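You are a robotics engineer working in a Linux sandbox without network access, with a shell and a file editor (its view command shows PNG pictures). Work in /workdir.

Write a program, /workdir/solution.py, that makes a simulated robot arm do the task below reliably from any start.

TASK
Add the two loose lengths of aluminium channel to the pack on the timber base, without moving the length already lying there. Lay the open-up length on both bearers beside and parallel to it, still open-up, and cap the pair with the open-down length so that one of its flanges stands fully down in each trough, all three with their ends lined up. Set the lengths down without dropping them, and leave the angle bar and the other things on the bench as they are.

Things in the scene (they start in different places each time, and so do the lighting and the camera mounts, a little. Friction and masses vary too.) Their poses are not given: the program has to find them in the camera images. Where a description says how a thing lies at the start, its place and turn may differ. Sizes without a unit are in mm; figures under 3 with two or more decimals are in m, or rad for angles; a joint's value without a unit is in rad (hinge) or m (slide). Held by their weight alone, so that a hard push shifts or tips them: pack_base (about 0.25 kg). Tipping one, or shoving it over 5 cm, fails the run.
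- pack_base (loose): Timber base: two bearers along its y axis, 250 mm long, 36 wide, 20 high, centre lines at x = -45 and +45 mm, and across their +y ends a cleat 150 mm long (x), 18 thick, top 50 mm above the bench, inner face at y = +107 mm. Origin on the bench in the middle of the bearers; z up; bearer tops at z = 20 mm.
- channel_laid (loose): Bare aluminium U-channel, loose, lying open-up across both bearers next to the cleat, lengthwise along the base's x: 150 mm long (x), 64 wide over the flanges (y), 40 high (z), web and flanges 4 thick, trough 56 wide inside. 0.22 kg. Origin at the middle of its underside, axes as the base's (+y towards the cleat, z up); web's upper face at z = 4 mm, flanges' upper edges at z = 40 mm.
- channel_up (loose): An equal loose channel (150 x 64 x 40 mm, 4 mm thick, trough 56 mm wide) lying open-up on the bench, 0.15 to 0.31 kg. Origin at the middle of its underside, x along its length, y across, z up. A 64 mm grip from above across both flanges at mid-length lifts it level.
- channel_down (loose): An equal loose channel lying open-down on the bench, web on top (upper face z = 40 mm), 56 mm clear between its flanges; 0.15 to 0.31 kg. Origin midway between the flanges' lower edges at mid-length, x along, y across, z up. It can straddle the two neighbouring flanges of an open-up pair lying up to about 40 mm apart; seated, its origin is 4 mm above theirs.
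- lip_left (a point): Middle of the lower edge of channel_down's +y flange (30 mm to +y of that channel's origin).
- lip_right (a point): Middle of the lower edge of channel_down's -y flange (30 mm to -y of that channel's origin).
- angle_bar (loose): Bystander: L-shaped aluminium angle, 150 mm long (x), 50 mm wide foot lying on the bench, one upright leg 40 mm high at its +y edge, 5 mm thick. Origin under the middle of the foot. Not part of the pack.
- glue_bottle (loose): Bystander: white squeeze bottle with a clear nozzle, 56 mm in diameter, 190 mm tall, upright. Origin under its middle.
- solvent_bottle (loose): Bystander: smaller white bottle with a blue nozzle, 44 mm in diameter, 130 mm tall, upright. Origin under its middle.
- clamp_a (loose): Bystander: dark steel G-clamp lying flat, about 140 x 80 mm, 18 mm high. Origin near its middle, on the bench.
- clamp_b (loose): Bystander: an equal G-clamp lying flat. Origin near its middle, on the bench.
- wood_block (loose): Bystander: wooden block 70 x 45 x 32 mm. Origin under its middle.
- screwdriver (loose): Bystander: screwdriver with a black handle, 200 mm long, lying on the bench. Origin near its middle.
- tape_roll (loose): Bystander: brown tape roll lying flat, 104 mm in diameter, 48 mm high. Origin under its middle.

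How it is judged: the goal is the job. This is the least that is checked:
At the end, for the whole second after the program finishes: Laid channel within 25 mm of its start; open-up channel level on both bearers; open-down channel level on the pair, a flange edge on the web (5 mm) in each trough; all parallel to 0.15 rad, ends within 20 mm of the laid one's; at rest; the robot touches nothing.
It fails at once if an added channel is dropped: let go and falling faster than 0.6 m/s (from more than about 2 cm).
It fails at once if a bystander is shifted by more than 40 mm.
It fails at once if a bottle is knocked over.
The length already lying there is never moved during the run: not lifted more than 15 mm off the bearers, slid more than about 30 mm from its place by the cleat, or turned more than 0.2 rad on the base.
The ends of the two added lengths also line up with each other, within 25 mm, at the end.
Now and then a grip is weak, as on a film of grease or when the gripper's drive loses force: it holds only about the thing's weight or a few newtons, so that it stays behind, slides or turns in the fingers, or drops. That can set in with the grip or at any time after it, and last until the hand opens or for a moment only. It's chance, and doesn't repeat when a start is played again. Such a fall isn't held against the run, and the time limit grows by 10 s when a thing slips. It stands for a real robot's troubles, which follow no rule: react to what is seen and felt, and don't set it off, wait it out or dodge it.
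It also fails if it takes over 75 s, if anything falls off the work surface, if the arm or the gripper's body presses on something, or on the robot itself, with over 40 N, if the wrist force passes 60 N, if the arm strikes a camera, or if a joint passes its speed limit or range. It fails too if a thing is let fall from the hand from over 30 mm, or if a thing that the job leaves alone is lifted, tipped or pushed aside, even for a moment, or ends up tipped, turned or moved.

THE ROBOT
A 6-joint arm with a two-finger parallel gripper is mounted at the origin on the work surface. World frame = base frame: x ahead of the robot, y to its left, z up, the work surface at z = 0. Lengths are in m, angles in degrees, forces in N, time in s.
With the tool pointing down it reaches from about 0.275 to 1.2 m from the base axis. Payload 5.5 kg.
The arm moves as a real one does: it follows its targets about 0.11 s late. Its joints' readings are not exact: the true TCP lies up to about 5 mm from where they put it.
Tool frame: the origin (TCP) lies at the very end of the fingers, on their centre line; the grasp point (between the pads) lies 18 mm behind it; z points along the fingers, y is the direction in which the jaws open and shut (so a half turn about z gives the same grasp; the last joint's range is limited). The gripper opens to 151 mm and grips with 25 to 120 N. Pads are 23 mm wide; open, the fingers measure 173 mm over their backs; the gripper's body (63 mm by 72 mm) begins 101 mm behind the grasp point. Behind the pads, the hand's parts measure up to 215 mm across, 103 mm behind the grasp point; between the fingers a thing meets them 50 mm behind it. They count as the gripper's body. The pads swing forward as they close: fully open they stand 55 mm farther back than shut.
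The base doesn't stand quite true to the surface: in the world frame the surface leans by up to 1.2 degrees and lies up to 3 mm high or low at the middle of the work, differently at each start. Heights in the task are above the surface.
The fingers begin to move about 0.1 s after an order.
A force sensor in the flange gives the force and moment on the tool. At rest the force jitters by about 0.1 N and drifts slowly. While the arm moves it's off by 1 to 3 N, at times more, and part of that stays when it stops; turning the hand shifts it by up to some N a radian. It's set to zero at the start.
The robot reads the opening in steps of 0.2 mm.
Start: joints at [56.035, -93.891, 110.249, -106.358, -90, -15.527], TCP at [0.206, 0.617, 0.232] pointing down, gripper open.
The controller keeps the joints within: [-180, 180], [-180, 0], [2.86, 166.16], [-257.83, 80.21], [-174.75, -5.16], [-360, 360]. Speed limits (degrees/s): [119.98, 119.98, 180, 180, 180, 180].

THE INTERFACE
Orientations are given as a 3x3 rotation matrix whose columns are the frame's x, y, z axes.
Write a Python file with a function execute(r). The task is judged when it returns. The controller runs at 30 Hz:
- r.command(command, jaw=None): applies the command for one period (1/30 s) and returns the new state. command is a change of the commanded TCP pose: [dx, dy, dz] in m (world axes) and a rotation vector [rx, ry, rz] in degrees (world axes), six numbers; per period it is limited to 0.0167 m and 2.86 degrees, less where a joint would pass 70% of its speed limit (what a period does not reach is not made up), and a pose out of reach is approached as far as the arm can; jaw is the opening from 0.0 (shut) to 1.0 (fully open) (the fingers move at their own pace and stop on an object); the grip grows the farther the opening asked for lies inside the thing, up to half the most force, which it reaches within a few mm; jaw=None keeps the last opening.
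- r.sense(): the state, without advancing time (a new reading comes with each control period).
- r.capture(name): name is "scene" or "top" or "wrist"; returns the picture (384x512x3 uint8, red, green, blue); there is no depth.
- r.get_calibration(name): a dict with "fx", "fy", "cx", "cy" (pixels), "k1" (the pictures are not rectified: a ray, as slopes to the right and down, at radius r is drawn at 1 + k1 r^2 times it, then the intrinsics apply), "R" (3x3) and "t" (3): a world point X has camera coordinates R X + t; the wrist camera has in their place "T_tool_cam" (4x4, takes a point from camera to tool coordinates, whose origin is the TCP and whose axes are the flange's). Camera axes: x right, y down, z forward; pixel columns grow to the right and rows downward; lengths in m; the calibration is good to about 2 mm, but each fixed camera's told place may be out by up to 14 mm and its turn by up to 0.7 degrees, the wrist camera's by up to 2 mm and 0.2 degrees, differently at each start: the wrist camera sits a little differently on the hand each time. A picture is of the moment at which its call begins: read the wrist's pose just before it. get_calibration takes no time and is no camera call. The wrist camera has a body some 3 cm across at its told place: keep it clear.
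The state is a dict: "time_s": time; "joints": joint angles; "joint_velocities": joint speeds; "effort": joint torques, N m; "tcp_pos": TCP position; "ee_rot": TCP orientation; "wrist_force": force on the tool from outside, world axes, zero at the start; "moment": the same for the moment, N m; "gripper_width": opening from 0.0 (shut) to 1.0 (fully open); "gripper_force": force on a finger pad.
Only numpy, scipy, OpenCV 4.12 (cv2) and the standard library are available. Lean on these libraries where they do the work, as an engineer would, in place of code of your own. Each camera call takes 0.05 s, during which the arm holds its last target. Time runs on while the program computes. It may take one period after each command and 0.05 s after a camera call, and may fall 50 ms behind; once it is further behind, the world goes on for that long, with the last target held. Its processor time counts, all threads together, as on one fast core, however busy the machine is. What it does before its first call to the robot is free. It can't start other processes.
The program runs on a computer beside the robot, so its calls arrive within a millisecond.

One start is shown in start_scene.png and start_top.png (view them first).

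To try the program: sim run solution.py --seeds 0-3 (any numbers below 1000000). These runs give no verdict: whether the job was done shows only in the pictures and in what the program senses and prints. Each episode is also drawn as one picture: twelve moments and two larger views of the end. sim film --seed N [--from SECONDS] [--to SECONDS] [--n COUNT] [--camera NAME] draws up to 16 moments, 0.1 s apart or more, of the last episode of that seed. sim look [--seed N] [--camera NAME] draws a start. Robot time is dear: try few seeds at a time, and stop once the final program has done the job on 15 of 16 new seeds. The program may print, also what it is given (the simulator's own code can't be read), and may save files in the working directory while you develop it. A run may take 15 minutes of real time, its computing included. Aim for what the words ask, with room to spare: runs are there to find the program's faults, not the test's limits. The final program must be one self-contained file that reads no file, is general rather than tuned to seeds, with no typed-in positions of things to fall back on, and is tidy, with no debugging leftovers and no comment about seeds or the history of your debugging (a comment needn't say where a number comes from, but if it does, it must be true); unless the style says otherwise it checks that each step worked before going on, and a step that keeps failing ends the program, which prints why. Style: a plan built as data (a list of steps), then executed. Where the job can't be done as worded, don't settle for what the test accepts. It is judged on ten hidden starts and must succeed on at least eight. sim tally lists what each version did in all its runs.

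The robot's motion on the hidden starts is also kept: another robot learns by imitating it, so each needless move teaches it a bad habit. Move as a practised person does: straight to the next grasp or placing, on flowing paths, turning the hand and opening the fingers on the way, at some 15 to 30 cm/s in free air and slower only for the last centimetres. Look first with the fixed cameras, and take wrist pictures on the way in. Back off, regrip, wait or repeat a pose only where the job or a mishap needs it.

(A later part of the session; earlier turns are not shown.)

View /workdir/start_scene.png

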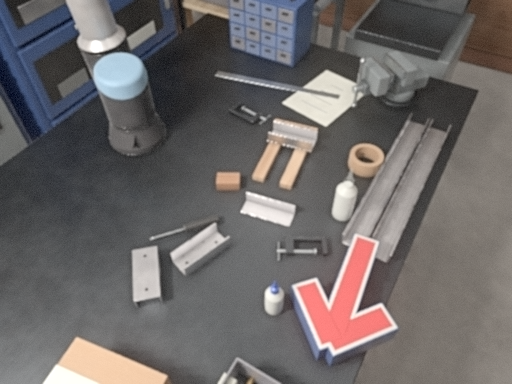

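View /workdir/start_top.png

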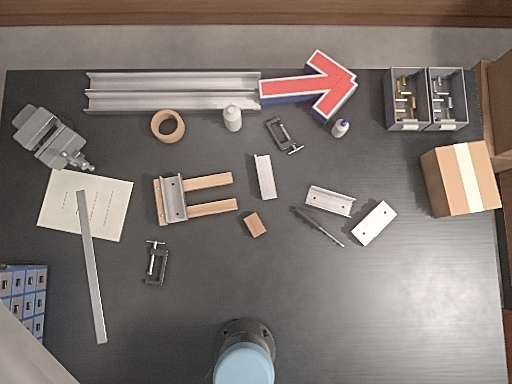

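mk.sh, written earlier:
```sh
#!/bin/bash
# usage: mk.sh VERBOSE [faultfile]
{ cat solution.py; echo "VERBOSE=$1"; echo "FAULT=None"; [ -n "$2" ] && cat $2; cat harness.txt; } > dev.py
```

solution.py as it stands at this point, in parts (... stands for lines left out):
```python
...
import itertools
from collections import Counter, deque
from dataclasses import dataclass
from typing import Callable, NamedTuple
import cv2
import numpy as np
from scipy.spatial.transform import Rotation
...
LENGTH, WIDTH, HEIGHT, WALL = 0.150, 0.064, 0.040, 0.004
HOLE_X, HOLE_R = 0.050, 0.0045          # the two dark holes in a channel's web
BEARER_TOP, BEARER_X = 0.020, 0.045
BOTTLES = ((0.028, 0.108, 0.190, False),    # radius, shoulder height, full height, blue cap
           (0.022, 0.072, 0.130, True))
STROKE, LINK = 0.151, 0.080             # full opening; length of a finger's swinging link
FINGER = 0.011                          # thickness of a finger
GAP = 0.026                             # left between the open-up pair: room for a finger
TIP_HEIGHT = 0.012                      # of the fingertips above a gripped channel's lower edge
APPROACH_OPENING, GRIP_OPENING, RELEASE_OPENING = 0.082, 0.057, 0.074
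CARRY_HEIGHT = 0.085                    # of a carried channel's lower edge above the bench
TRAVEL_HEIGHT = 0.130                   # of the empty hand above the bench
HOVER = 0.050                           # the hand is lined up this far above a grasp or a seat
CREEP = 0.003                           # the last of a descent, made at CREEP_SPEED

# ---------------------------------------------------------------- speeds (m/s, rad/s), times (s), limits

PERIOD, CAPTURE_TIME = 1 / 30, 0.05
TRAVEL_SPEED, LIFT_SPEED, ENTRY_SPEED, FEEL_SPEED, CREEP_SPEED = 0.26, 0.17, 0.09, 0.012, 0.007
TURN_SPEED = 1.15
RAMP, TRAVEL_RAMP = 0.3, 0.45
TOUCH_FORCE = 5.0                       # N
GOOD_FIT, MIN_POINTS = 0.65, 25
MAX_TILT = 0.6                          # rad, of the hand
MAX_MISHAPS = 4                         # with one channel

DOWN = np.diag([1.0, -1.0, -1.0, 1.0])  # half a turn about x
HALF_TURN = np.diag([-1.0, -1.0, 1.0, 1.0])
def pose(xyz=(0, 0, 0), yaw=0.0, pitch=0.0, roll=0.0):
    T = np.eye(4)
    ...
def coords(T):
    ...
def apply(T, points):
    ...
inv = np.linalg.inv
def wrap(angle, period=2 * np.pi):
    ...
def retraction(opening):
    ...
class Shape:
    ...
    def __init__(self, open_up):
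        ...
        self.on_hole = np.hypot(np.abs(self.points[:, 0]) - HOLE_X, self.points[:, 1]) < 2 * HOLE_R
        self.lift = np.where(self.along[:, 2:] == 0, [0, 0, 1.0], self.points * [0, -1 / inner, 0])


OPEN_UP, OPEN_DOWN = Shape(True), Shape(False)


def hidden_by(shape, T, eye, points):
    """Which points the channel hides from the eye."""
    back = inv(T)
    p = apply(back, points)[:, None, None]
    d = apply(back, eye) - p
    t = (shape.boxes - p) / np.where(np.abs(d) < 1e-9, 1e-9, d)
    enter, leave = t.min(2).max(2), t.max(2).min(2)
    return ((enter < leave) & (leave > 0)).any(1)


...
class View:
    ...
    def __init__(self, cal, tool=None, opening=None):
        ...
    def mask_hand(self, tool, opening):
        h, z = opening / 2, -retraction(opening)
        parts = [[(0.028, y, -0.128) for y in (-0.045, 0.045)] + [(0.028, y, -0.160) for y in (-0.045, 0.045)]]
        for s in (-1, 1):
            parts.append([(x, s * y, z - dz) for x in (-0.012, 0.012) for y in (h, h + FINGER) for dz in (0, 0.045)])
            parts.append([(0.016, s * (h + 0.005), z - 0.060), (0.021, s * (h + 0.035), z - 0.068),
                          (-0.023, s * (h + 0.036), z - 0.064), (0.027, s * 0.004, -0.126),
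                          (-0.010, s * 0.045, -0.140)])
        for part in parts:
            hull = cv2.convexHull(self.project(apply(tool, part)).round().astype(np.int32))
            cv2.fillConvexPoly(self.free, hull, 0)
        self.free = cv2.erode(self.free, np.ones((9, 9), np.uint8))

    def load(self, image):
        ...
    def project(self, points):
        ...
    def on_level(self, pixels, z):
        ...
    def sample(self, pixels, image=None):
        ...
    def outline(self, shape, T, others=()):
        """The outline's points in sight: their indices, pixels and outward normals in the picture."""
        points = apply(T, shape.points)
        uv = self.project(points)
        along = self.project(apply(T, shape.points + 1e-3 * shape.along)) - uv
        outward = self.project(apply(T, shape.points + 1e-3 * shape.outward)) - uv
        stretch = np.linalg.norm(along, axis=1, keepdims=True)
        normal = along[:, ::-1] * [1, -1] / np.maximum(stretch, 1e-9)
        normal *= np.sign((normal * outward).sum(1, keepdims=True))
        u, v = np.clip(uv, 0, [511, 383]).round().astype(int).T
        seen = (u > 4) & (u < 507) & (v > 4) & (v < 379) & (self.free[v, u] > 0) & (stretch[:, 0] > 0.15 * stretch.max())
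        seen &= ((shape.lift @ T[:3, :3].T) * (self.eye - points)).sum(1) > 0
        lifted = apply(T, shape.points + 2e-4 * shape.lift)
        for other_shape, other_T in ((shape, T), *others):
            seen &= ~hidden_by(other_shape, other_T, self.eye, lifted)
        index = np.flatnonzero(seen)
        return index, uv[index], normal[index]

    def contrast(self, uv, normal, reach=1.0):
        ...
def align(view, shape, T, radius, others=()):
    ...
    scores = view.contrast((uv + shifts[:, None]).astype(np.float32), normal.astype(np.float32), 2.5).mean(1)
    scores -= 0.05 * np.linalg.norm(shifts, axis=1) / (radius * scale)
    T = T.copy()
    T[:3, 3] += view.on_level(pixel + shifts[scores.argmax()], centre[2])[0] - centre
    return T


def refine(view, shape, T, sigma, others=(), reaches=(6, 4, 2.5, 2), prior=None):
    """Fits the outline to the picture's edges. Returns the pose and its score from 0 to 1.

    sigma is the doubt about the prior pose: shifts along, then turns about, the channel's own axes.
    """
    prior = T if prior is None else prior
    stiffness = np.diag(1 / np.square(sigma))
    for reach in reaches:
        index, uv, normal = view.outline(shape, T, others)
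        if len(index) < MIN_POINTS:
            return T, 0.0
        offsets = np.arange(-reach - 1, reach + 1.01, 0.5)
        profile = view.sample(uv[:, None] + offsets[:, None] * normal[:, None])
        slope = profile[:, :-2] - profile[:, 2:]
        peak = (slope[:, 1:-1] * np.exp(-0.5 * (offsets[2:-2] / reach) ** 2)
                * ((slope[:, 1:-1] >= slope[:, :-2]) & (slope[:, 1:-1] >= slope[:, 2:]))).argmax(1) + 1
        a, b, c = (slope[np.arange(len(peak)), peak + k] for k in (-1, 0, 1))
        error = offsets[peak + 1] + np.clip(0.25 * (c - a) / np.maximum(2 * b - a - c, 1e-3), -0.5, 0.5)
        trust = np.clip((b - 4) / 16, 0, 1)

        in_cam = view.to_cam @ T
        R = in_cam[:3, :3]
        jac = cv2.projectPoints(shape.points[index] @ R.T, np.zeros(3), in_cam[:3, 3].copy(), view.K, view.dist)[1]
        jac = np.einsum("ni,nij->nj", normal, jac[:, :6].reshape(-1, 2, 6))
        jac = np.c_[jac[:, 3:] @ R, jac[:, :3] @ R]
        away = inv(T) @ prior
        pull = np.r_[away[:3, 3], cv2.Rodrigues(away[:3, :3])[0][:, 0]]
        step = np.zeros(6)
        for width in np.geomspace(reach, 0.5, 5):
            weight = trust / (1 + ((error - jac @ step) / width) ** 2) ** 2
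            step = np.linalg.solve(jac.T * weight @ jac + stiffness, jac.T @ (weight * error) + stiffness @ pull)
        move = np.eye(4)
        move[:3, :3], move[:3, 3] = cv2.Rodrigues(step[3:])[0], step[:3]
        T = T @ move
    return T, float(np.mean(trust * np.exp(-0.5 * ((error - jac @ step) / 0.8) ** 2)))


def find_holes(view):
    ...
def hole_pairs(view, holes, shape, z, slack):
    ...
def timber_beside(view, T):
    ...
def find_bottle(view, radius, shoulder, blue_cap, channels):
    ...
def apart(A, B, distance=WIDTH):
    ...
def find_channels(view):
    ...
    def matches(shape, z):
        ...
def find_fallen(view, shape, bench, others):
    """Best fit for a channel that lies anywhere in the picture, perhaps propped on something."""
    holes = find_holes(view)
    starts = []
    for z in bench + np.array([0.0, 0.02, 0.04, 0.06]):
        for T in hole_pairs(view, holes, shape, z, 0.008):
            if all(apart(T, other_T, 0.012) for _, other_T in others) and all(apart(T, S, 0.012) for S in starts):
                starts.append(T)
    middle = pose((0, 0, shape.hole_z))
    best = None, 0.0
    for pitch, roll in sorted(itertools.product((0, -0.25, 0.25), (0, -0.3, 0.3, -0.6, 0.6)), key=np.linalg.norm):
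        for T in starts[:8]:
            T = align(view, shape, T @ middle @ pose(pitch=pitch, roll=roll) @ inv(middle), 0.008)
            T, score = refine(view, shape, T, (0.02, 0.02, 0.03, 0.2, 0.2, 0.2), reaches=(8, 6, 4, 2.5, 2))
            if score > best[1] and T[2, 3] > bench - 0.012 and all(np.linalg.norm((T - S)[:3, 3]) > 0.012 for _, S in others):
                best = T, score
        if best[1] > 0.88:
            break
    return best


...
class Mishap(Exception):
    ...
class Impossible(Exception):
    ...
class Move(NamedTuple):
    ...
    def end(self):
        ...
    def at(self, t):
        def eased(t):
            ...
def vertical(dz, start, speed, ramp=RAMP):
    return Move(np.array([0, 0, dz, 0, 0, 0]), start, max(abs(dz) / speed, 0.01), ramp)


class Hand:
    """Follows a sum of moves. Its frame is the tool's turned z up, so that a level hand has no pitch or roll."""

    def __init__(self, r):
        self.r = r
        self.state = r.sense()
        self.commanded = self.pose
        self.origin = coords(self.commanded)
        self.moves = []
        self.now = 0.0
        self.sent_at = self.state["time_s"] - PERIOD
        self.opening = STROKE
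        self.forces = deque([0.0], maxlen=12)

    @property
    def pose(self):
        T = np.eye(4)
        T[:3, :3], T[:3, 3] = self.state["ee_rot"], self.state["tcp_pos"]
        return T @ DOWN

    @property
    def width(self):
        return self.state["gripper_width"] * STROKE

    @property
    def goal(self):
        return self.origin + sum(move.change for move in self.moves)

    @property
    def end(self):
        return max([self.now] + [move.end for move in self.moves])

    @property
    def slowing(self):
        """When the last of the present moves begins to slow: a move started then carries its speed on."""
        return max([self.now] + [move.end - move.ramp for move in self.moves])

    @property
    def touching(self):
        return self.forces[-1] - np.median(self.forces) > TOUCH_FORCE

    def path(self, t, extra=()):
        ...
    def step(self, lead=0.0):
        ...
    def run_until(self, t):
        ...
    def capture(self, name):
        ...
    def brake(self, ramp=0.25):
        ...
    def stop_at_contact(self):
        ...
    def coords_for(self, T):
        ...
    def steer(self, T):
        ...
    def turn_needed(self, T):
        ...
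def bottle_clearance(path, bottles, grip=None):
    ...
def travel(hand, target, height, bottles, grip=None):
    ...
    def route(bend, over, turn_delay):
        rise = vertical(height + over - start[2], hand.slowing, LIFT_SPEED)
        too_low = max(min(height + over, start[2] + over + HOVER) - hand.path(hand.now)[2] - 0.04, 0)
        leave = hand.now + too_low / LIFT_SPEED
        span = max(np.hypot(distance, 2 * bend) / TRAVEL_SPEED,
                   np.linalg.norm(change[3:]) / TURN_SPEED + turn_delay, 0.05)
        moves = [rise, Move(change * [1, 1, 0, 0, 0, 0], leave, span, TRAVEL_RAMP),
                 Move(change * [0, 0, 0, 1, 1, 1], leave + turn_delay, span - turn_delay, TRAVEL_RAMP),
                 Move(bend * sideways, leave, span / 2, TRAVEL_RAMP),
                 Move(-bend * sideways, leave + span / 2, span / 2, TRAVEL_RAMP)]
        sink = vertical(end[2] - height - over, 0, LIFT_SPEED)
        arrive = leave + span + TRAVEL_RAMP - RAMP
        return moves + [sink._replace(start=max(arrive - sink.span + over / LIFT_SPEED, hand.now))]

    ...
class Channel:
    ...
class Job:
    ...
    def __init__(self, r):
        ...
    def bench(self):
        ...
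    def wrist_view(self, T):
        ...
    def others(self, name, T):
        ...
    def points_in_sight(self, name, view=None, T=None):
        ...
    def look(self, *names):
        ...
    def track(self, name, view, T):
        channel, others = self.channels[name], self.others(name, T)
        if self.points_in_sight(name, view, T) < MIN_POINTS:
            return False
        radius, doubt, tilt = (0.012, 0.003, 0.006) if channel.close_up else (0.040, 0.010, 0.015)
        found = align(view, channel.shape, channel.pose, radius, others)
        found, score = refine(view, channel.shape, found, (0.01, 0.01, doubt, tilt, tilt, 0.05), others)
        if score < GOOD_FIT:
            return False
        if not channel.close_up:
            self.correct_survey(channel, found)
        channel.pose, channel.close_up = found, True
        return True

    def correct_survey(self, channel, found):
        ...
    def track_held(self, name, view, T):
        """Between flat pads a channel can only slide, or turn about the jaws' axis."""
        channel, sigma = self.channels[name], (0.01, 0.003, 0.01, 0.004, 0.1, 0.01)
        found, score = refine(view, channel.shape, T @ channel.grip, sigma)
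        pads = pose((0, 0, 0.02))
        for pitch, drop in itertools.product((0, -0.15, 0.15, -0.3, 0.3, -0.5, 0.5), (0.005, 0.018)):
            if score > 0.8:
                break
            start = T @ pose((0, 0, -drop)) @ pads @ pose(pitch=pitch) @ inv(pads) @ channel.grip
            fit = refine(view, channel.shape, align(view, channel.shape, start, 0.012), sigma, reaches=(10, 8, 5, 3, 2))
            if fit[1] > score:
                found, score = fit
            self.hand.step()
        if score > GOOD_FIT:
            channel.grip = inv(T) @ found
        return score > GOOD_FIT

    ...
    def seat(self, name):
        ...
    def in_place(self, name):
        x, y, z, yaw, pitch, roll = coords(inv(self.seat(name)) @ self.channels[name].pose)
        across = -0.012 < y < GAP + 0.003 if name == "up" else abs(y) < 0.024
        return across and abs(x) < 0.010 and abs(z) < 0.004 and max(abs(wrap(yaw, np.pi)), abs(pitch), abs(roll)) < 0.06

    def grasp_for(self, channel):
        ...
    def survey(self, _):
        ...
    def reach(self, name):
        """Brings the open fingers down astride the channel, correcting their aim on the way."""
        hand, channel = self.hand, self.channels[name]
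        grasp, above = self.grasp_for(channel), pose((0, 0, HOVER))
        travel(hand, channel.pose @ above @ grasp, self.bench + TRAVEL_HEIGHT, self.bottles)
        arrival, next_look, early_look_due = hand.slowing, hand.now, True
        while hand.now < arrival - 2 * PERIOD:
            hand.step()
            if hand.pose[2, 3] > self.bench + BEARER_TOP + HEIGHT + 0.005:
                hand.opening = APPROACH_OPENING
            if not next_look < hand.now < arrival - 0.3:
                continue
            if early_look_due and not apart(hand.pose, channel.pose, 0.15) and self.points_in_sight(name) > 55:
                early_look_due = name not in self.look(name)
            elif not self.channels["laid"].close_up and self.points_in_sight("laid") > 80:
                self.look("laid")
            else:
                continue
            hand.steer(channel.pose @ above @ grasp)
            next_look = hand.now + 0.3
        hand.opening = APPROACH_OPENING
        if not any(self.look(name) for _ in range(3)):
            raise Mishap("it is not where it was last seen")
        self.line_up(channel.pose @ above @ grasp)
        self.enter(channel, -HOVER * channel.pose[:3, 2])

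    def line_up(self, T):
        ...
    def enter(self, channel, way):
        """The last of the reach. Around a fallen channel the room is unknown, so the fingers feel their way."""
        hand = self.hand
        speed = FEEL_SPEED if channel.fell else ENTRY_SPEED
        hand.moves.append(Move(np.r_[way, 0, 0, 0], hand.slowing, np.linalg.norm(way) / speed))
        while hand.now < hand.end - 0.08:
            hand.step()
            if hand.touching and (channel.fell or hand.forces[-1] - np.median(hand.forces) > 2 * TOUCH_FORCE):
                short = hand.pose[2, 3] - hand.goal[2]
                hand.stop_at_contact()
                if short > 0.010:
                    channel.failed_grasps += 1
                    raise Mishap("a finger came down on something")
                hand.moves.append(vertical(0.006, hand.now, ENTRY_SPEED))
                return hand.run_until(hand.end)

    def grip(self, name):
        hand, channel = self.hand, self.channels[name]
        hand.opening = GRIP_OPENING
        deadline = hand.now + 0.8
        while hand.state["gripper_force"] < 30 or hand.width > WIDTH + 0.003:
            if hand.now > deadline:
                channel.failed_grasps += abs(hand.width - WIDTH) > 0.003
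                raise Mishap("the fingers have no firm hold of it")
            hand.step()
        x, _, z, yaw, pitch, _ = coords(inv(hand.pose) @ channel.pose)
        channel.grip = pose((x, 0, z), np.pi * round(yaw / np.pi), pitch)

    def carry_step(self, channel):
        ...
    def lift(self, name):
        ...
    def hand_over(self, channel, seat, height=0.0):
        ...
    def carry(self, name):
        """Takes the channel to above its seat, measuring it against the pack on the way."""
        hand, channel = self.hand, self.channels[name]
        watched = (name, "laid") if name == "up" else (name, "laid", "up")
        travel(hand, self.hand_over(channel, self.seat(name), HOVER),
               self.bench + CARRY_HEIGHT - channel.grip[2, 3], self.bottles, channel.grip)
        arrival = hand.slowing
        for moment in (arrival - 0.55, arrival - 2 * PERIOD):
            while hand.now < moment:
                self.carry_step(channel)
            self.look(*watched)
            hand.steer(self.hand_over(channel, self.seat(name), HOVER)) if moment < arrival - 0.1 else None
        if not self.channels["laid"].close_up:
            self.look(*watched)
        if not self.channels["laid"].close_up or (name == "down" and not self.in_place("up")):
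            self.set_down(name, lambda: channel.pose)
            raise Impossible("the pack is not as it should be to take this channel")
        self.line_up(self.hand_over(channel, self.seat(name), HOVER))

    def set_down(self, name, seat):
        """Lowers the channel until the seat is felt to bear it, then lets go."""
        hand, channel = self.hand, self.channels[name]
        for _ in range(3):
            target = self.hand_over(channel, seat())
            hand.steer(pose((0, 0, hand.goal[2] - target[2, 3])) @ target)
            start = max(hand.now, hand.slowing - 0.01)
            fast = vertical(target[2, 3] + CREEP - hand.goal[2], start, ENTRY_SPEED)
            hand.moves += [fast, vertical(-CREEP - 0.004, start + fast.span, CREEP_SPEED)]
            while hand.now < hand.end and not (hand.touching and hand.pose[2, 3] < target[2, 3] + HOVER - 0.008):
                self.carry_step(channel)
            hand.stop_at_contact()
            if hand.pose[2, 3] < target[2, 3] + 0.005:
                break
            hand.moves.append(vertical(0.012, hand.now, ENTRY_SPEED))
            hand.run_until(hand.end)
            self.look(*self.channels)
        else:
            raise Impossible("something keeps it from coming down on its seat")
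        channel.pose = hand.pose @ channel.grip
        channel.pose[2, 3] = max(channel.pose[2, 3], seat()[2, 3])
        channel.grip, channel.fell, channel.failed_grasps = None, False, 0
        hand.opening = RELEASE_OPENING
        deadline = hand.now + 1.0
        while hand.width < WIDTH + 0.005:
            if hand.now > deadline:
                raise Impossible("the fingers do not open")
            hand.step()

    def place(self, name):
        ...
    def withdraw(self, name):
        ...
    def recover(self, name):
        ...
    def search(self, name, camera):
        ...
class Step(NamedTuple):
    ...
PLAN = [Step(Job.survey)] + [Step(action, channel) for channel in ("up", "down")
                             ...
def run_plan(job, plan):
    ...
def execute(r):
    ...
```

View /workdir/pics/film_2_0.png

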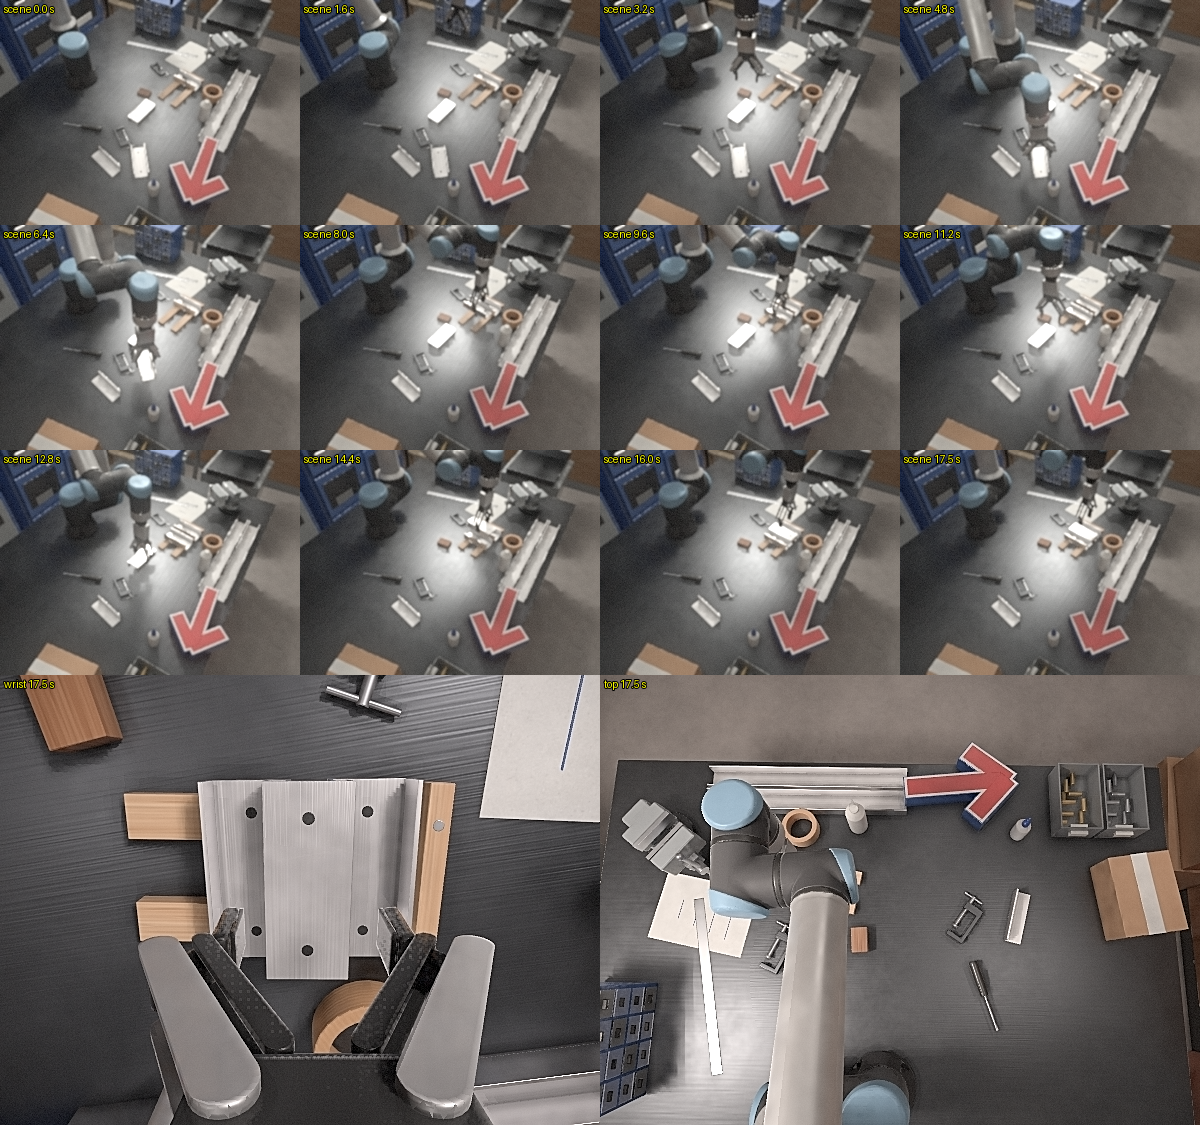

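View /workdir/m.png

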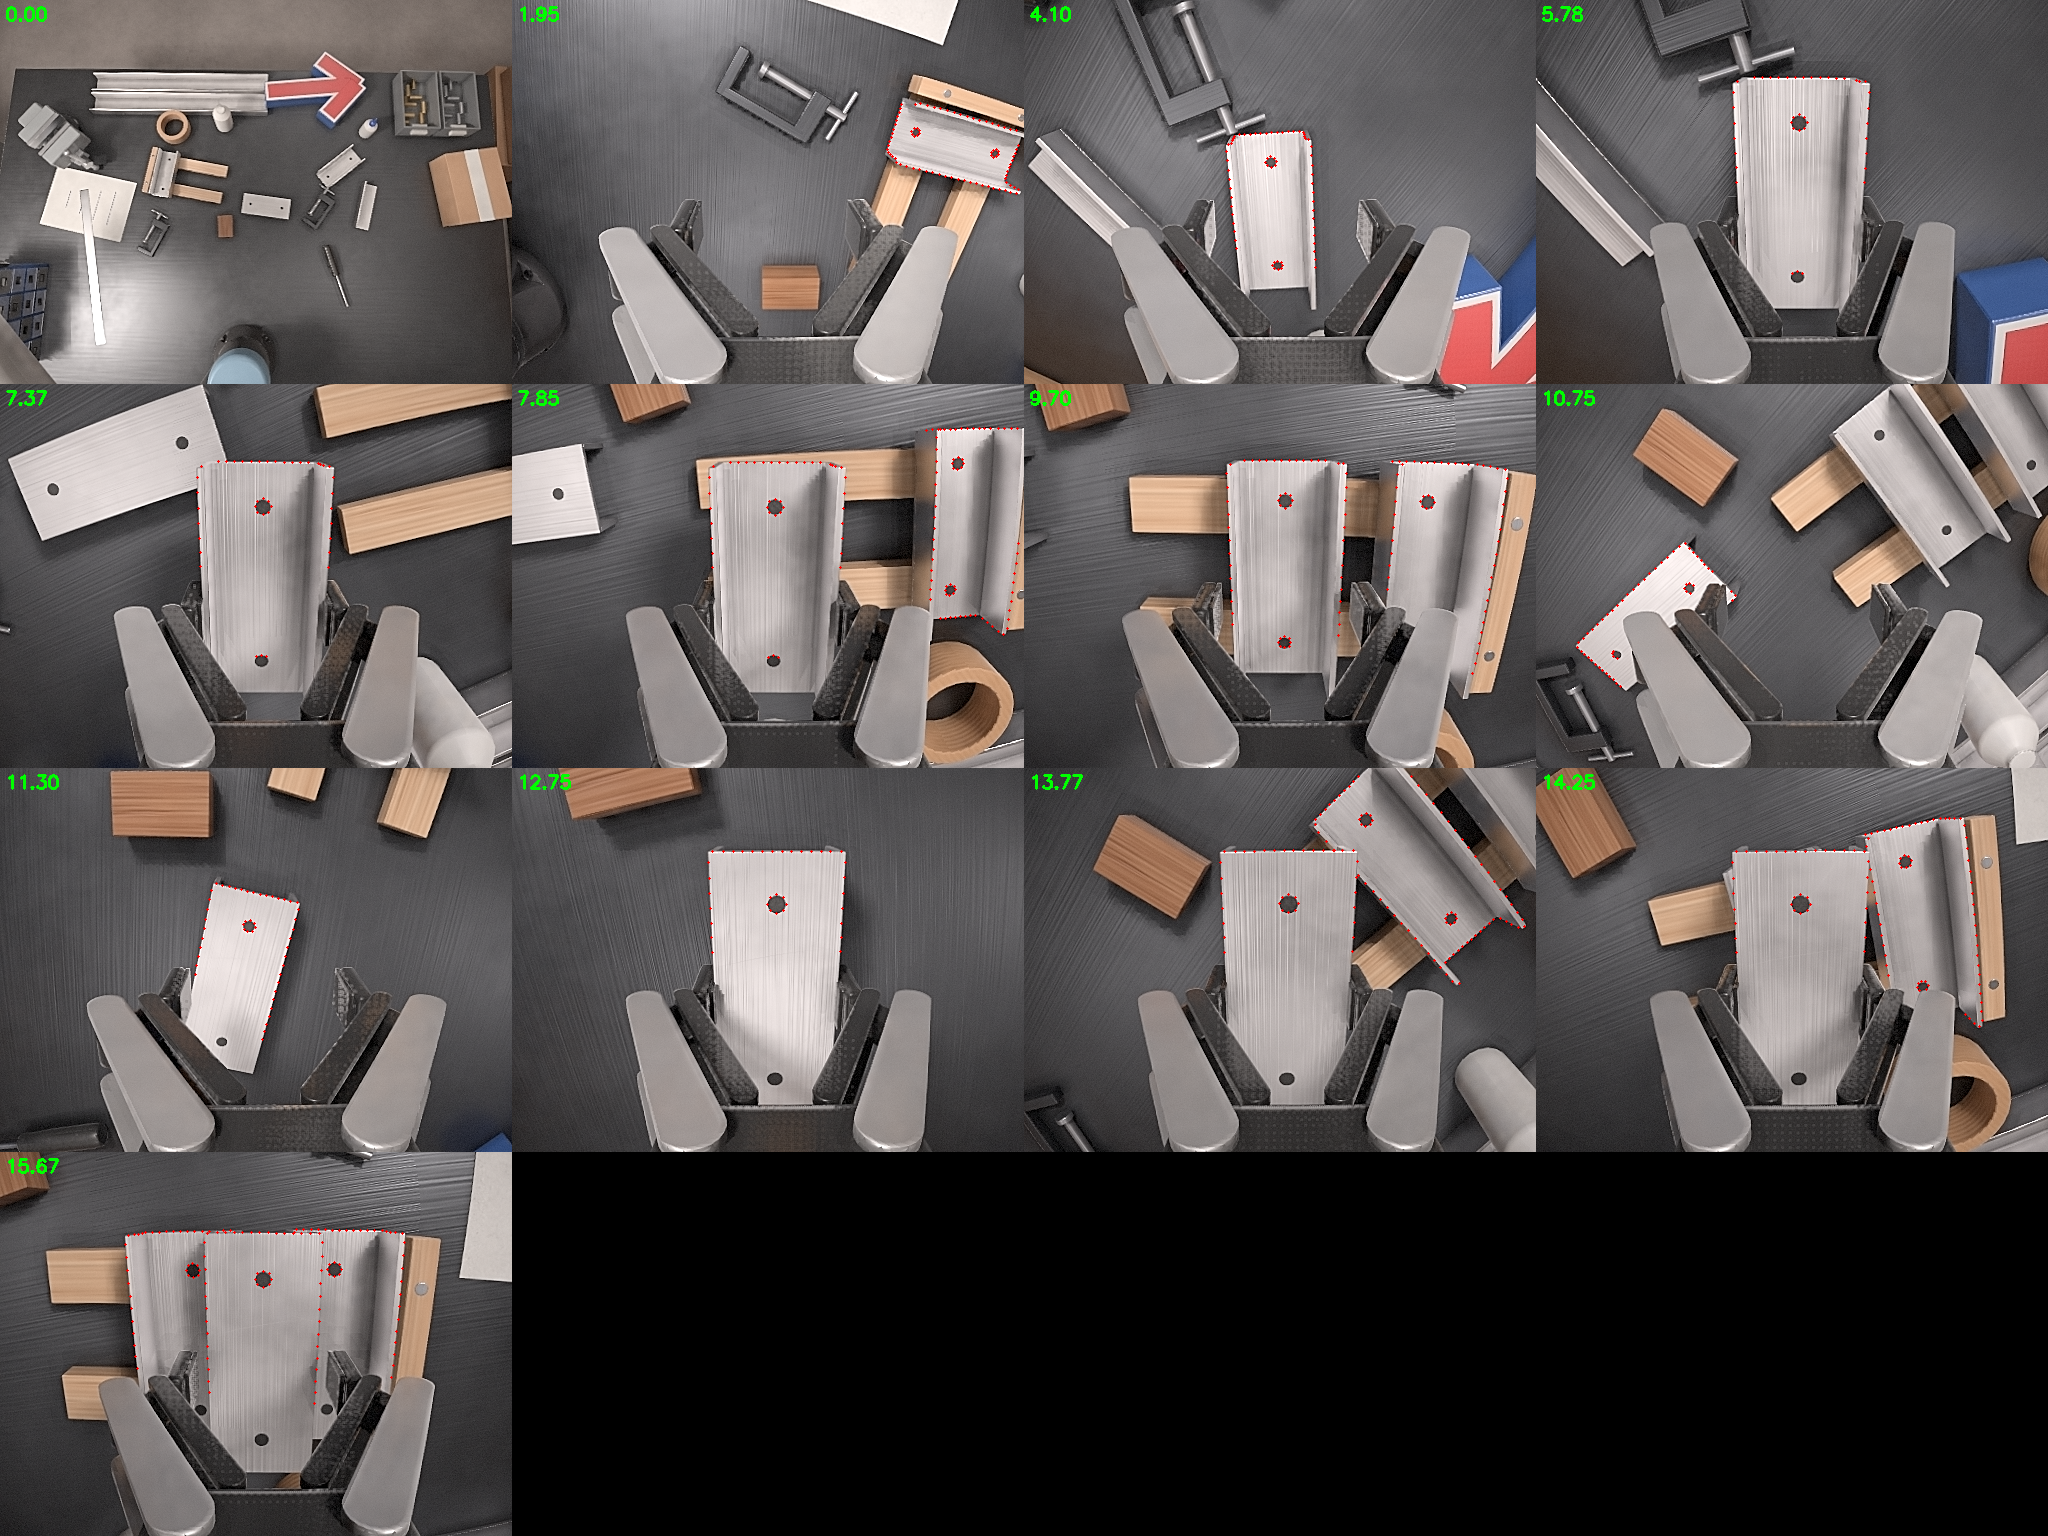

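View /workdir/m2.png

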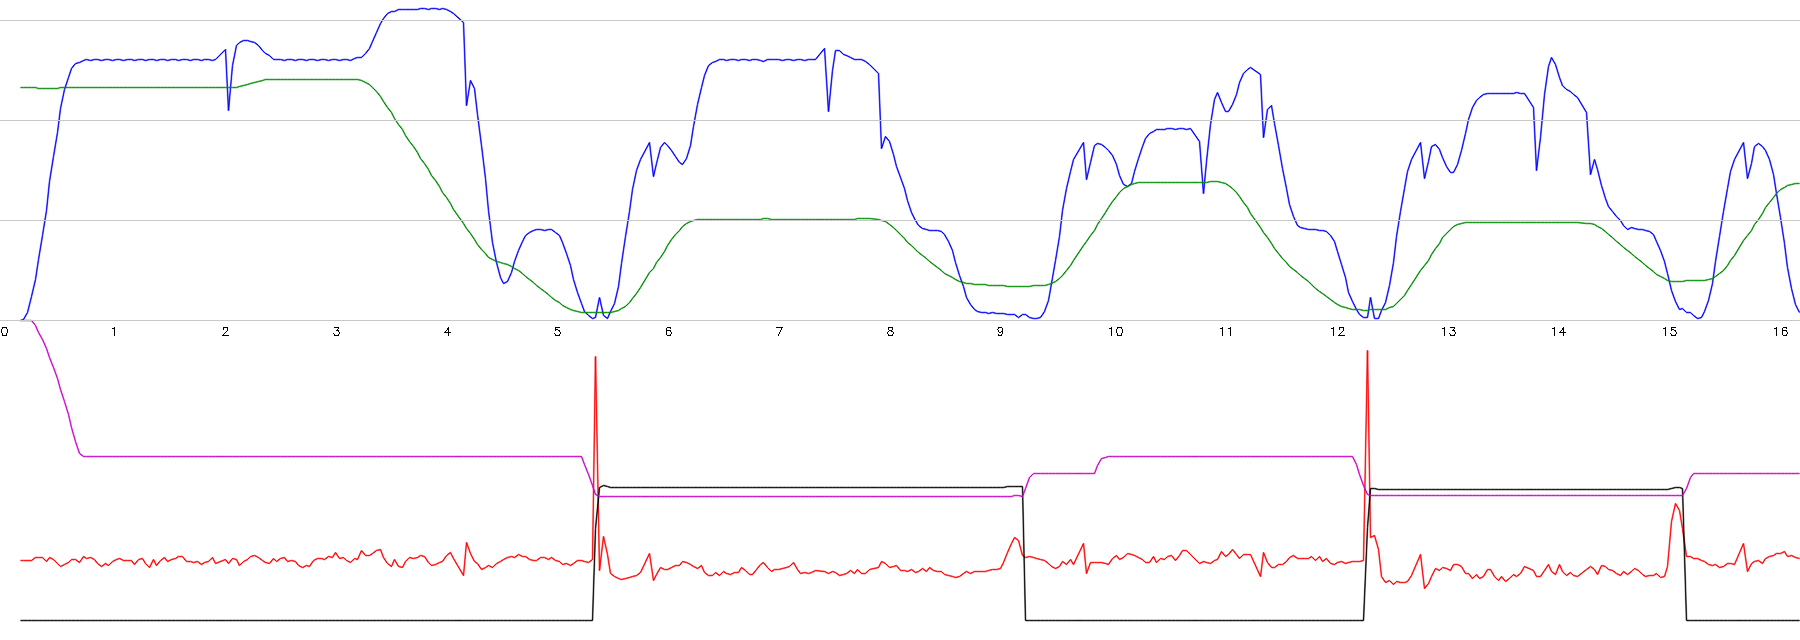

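```bash
cd /workdir; cat > ed.py <<'E'
def edit(pairs,f='solution.py'):
    s=open(f).read()
    for a,b in pairs:
        assert s.count(a)==1,(s.count(a),a)
        s=s.replace(a,b)
    open(f,'w').write(s)
def between(a,b,new,f='solution.py'):
    s=open(f).read(); i=s.index(a); j=s.index(b,i)
    open(f,'w').write(s[:i]+new+s[j:])
E
python3 - <<'E'
from ed import *
between("        parts = [[(0.028","        for part in parts",'''        parts = [[(0.018, y, top) for y in (-0.045, 0.045) for top in (-0.138, -0.170)]]        # body
        for s in (-1, 1):                                                                       # finger, links
            parts.append([(x, s * y, z - dz) for x in (-0.012, 0.012) for y in (h, h + FINGER) for dz in (0, 0.045)])
            parts.append([(0.015, s * (h + 0.005), z - 0.048), (0.021, s * (h + 0.035), z - 0.068),
                          (-0.023, s * (h + 0.036), z - 0.064), (0.016, s * 0.006, -0.130),
                          (0.0, s * 0.045, -0.140)])
''')
edit([
('''def hidden_by(shape, T, eye, points):
    """Which points the channel hides from the eye."""''','''def in_line(shape, T, eye, points):
    """For which points the line of sight meets the channel in front of them, and for which behind them."""'''),
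("    return ((enter < leave) & (leave > 0)).any(1)","    return ((enter < leave) & (leave > 0)).any(1), ((enter < leave) & (leave <= 0)).any(1)"),
("~hidden_by(other_shape, other_T, self.eye, lifted)","~in_line(other_shape, other_T, self.eye, lifted)[0]"),
('''reaches=(6, 4, 2.5, 2), prior=None):''','''reaches=(6, 4, 2.5, 2)):'''),
('''    sigma is the doubt about the prior pose: shifts along, then turns about, the channel's own axes.
    """
    prior = T if prior is None else prior
    stiffness = np.diag(1 / np.square(sigma))
''','''    sigma is the doubt about the given pose: shifts along, then turns about, the channel's own axes.
    An edge with another channel behind it may be faint or reversed, and so is left out of the score.
    """
    prior, stiffness = T, np.diag(1 / np.square(sigma))
    backed = np.zeros(len(shape.points), bool)
    for other in others:
        backed |= in_line(*other, view.eye, apply(T, shape.points))[1] & ~shape.on_hole
'''),
("        slope = profile[:, :-2] - profile[:, 2:]\n","        slope = profile[:, :-2] - profile[:, 2:]\n        slope = np.where(backed[index, None], np.abs(slope), slope)\n"),
("float(np.mean(trust * np.exp(-0.5 * ((error - jac @ step) / 0.8) ** 2)))","np.average(trust * np.exp(-0.5 * ((error - jac @ step) / 0.8) ** 2), weights=1.1 - backed[index])"),
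("and so is left out of the score","and so counts for little in the score"),
("refine(view, shape, T, (0.02, 0.02, 0.03, 0.2, 0.2, 0.2), reaches=(8, 6, 4, 2.5, 2))","refine(view, shape, T, (0.02, 0.02, 0.03, 0.2, 0.2, 0.2), others, (8, 6, 4, 2.5, 2))"),
('''    def touching(self):
        return self.forces[-1] - np.median(self.forces) > TOUCH_FORCE
''','''    def push(self):
        """The sudden rise in upward force on the hand."""
        return self.forces[-1] - np.median(self.forces)
'''),
("TOUCH_FORCE = 5.0                       # N","TOUCH_FORCE, BUMP_FORCE = 4.0, 9.0      # N, felt while creeping and while moving faster"),
("if hand.touching and (channel.fell or hand.forces[-1] - np.median(hand.forces) > 2 * TOUCH_FORCE):","if hand.push > (TOUCH_FORCE + 1 if channel.fell else BUMP_FORCE):"),
("""            while hand.now < hand.end and not (hand.touching and hand.pose[2, 3] < target[2, 3] + HOVER - 0.008):
                self.carry_step(channel)
""","""            while hand.now < hand.end:
                self.carry_step(channel)
                if hand.push > (TOUCH_FORCE if hand.pose[2, 3] < target[2, 3] + CREEP else BUMP_FORCE):
                    break
"""),
("""        hand.opening = GRIP_OPENING
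        deadline = hand.now + 0.8
""","""        deadline = hand.now + 1.2
"""),
("""                raise Mishap("the fingers have no firm hold of it")
            hand.step()
""","""                raise Mishap("the fingers have no firm hold of it")
            hand.opening = max(hand.opening - CLOSING_SPEED * PERIOD, GRIP_OPENING)
            hand.step()
        hand.opening = GRIP_OPENING
"""),
("TURN_SPEED = 1.15","SINK_SPEED, CLOSING_SPEED, TURN_SPEED = 0.14, 0.06, 1.15"),
("sink = vertical(end[2] - height - over, 0, LIFT_SPEED)","sink = vertical(end[2] - height - over, 0, SINK_SPEED)"),
("sink.span + over / LIFT_SPEED","sink.span + over / SINK_SPEED"),
("self.points_in_sight(name) > 55","self.points_in_sight(name) > 45"),
("while hand.now < hand.end - 0.08:","while hand.now < hand.end - 0.15:"),
("""        channel, sigma = self.channels[name], (0.01, 0.003, 0.01, 0.004, 0.1, 0.01)
        found, score = refine(view, channel.shape, T @ channel.grip, sigma)
""","""        channel, others = self.channels[name], self.others(name, T)
        sigma = (0.01, 0.003, 0.01, 0.004, 0.1, 0.01)
        found, score = refine(view, channel.shape, T @ channel.grip, (0.002, 0.003, 0.002, 0.003, 0.005, 0.005), others)
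"""),
("            if score > 0.8:\n                break\n            start","            if score > (0.8 if pitch == 0 else GOOD_FIT + 0.1):\n                break\n            start"),
("sigma, reaches=(10, 8, 5, 3, 2))\n            if fit[1] > score:","sigma, others, (10, 8, 5, 3, 2))\n            if fit[1] > score + 0.03:"),
("""        for moment in (arrival - 0.55, arrival - 2 * PERIOD):
            while hand.now < moment:
                self.carry_step(channel)
            self.look(*watched)
            hand.steer(self.hand_over(channel, self.seat(name), HOVER)) if moment < arrival - 0.1 else None
        if not self.channels["laid"].close_up:
            self.look(*watched)
        if not self.channels["laid"].close_up or (name == "down" and not self.in_place("up")):
            self.set_down(name, lambda: channel.pose)
            raise Impossible("the pack is not as it should be to take this channel")
""","""        if not self.channels["laid"].close_up or name == "down":
            while hand.now < arrival - 0.5:
                self.carry_step(channel)
            self.look(*watched)
            hand.steer(self.hand_over(channel, self.seat(name), HOVER))
        while hand.now < arrival - 2 * PERIOD:
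            self.carry_step(channel)
        for _ in range(4):
            self.look(*watched)
            if self.channels["laid"].close_up:
                break
        else:
            raise Impossible("the wrist camera does not find the laid channel")
        if name == "down" and not self.in_place("up"):
            raise Impossible("the open-up channel has been knocked out of place")
"""),
("-0.012 < y < GAP","-0.009 < y < GAP"),
("abs(x) < 0.010 and abs(z) < 0.004 and max(abs(wrap(yaw, np.pi)), abs(pitch), abs(roll)) < 0.06","abs(x) < 0.012 and abs(z) < 0.004 and max(abs(wrap(yaw, np.pi)), abs(pitch), abs(roll)) < 0.07"),
])
E
./mk.sh 1; sim run dev.py --seeds 25; ./mk.sh 0; sim run dev.py --seeds 38; sim run dev.py --seeds 42; sim run dev.py --seeds 27
```

```text
seed 25: ran (24.1 s, 0.72 s of it while the program computed)
  peaks (forces smoothed over 0.04 s; joint_speed as a share of its limit): {'wrist_N': 12.11, 'joint_speed': 0.34}
  printed:
    0.00 survey None
    [array([443.4, 243. ,  19.1,   4.1,   0. ,   0. ]), array([ 554.5, -134.9,    0. ,  117.3,   -0. ,    0. ]), array([630.8,  -7.3,  -0.5, 147.5,  -0. ,  -0. ])] [array([712.4,  44.7,   0. ]), array([ 728.3, -338.1,    0. ])]
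    0.00 reach up
       1.89 track laid True 83 0.89 [459.9 244.6  21.3   3.8   0.   -0.2] hand [358.1 288.7 232.1  91.5]
       3.17 track up True 57 0.91 [ 567.1 -141.7    2.5  116.8    0.1    0.5] hand [515.2 -12.4 139.8 110. ]
       3.49 track up True 82 0.88 [ 566.7 -141.9    1.3  116.7    0.2    0.6] hand [547.6 -91.6  95.8 114.1]
    4.19 grip up
    4.62 lift up
       5.14 track_held up True 0 0.90 [  0.3   1.1 -31.1   0.1   0.4   0. ] hand [ 566.5 -141.7   31.8  116.7]
    lift up: it slipped out of the fingers
       5.66 track up False 88 0.40 [ 565.3 -142.3   25.5  116.8    0.6    0.7] hand [ 567.2 -141.9   94.7  116.7]
       6.74 track down True 44 0.97 [646.3 -13.4  -3.1 147.   -0.1   0.2] hand [ 588.  -187.2  220.3  116.7]
       fallen True [ 564.  -143.6    0.9  116.9    0.2    1.7] 0.9 0.04
       fallen False [688.  -85.    6.3 -67.7  11.9 -14.9] 0.33 0.59
    6.74 reach up
       7.45 track up True 92 0.91 [ 564.1 -143.5    1.1  116.9    0.2    1.7] hand [ 587.7 -186.9  221.2  116.7]
       8.43 track up True 92 0.86 [ 564.4 -142.5    1.1  116.9    0.2    1.7] hand [ 565.6 -142.6   95.6  116.9]
    12.73 grip up
    13.17 lift up
       13.62 track_held up True 0 0.86 [ 0.4  0.9 -5.5 -0.   0.  -0. ] hand [ 564.1 -142.2   31.5  116.9]
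    13.62 carry up
       15.43 track_held up True 0 0.12 [-0.1  0.9 -6.1  0.   0.1 -0. ] hand [482.5 106.2  91.6 172.6]
       15.43 track laid True 83 0.93 [461.1 244.5  19.    3.2   0.1  -0.3] hand [482.5 106.2  91.6 172.6]
    15.43 place up
       contact 16.37 dF 4.4 above plan 1.9
    16.53 withdraw up
       16.98 track laid True 55 0.96 [461.6 245.1  19.4   3.3   0.2  -0.4] hand [ 465.8  155.6   53.1 -176.8]
       16.98 track up True 74 0.94 [ 465.7  154.5   20.5 -176.8   -0.2    0.4] hand [ 465.8  155.6   53.1 -176.8]
       16.98 track down True 29 0.94 [652.3 -13.3  -2.1 147.   -0.1   0.2] hand [ 465.8  155.6   53.1 -176.8]
    16.98 reach down
       18.07 track down True 45 0.98 [648.8 -12.5  -1.5 147.1  -0.1   0.2] hand [588.   40.7  93.3 155.9]
    18.77 grip down
    19.20 lift down
       19.65 track_held down True 0 0.93 [-30.    0.8  -5.5   0.1  -0.1   0. ] hand [623.2   3.9  28.9 147.1]
    19.65 carry down
       20.47 track_held down True 0 0.93 [-30.    0.8  -5.5   0.1  -0.1   0. ] hand [518.9  65.7  89.8 149.2]
       20.47 track laid True 25 0.97 [460.  244.1  18.8   3.1   0.2  -0.4] hand [518.9  65.7  89.8 149.2]
       20.47 track up True 55 0.92 [ 464.5  153.6   19.  -176.8   -0.3    0.4] hand [518.9  65.7  89.8 149.2]
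       20.88 track_held down True 0 0.91 [-29.8   0.7  -5.1   0.1  -0.1   0. ] hand [457.4 150.9  88.8 170.5]
       20.88 track laid True 67 0.91 [461.4 244.6  19.1   3.4   0.2  -0.4] hand [457.4 150.9  88.8 170.5]
       20.88 track up True 33 0.87 [ 465.7  153.6   19.3 -176.9   -0.3    0.4] hand [457.4 150.9  88.8 170.5]
    20.88 place down
       contact 21.65 dF 12.6 above plan 5.0
    21.82 withdraw down
       22.27 track laid True 33 0.96 [461.9 245.2  19.9   3.6   0.2  -0.4] hand [ 433.6  198.3   58.9 -176.9]
       22.27 track up True 33 0.84 [ 466.1  153.9   20.1 -177.    -0.3    0.4] hand [ 433.6  198.3   58.9 -176.9]
       22.27 track down True 48 0.96 [ 463.2  198.4   25.3 -176.9   -0.2    0.4] hand [ 433.6  198.3   58.9 -176.9]
    Done: both channels lie in the pack.
     rel up [ -1.5 -91.3  -0.5 179.4  -0.1  -0. ]
     rel down [ -1.6 -46.8   5.1 179.5   0.    0. ]
     bottles 2 hand clearance 18 residual [ 0.2  0.   0.  -0.  -0.   0. ]
      data/run002.pk
seed 25 drawn, picture: /workdir/pics/film_3_25.png
1 run
seed 38: ran (18.25 s, 0.15 s of it while the program computed)
  peaks (forces smoothed over 0.04 s; joint_speed as a share of its limit): {'wrist_N': 11.07, 'joint_speed': 0.39}
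  printed:
       contact 9.70 dF 5.3 above plan 0.5
       contact 15.80 dF 7.4 above plan 2.5
    Done: both channels lie in the pack.
     rel up [  0.  -91.5  -1.1  -0.7  -0.1  -0.1]
     rel down [ -0.  -44.6   4.5  -0.2  -0.   -0. ]
     bottles 2 hand clearance 73 residual [ 0.2  0.   0.  -0.  -0.   0. ]
      data/run003.pk
seed 38 drawn, picture: /workdir/pics/film_4_38.png
1 run
seed 42: ran (20.41 s, 0.14 s of it while the program computed)
  peaks (forces smoothed over 0.04 s; joint_speed as a share of its limit): {'wrist_N': 10.21, 'joint_speed': 0.43}
  printed:
       contact 8.69 dF 9.6 above plan -0.1
       contact 17.96 dF 6.2 above plan 1.7
    Done: both channels lie in the pack.
     rel up [   0.9  -90.8    1.1 -179.7   -0.2    0.1]
     rel down [  -0.2  -45.7    5.3 -179.7   -0.1    0. ]
     bottles 2 hand clearance 21 residual [-0.3 -0.   0.  -0.   0.  -0. ]
      data/run004.pk
seed 42 drawn, picture: /workdir/pics/film_5_42.png
1 run
seed 27: ran (19.12 s, 0.1 s of it while the program computed)
  peaks (forces smoothed over 0.04 s; joint_speed as a share of its limit): {'wrist_N': 11.7, 'joint_speed': 0.31}
  printed:
       7.10 track laid True 80 0.75 [459.9 415.7  24.9   8.   -0.8   0.4] hand [478.9 277.9 100.1   9.7]
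       contact 8.00 dF 14.9 above plan 2.0
       15.35 track laid True 28 0.79 [459.8 415.5  25.3   8.1  -0.9   0.4] hand [471.3 213.   95.8   7.9]
       contact 16.67 dF 12.9 above plan 1.8
       17.28 track laid True 40 0.72 [460.2 415.7  26.1   7.8  -0.8   0.4] hand [465.8 372.6  63.    7.9]
    Done: both channels lie in the pack.
     rel up [   0.2  -90.2    1.  -179.7   -0.1    0.2]
     rel down [ -0.3 -45.4   4.5   0.3   0.1   0. ]
     bottles 2 hand clearance 74 residual [-0.2 -0.1  0.  -0.   0.  -0. ]
      data/run005.pk
seed 27 drawn, picture: /workdir/pics/film_6_27.png
1 run
```

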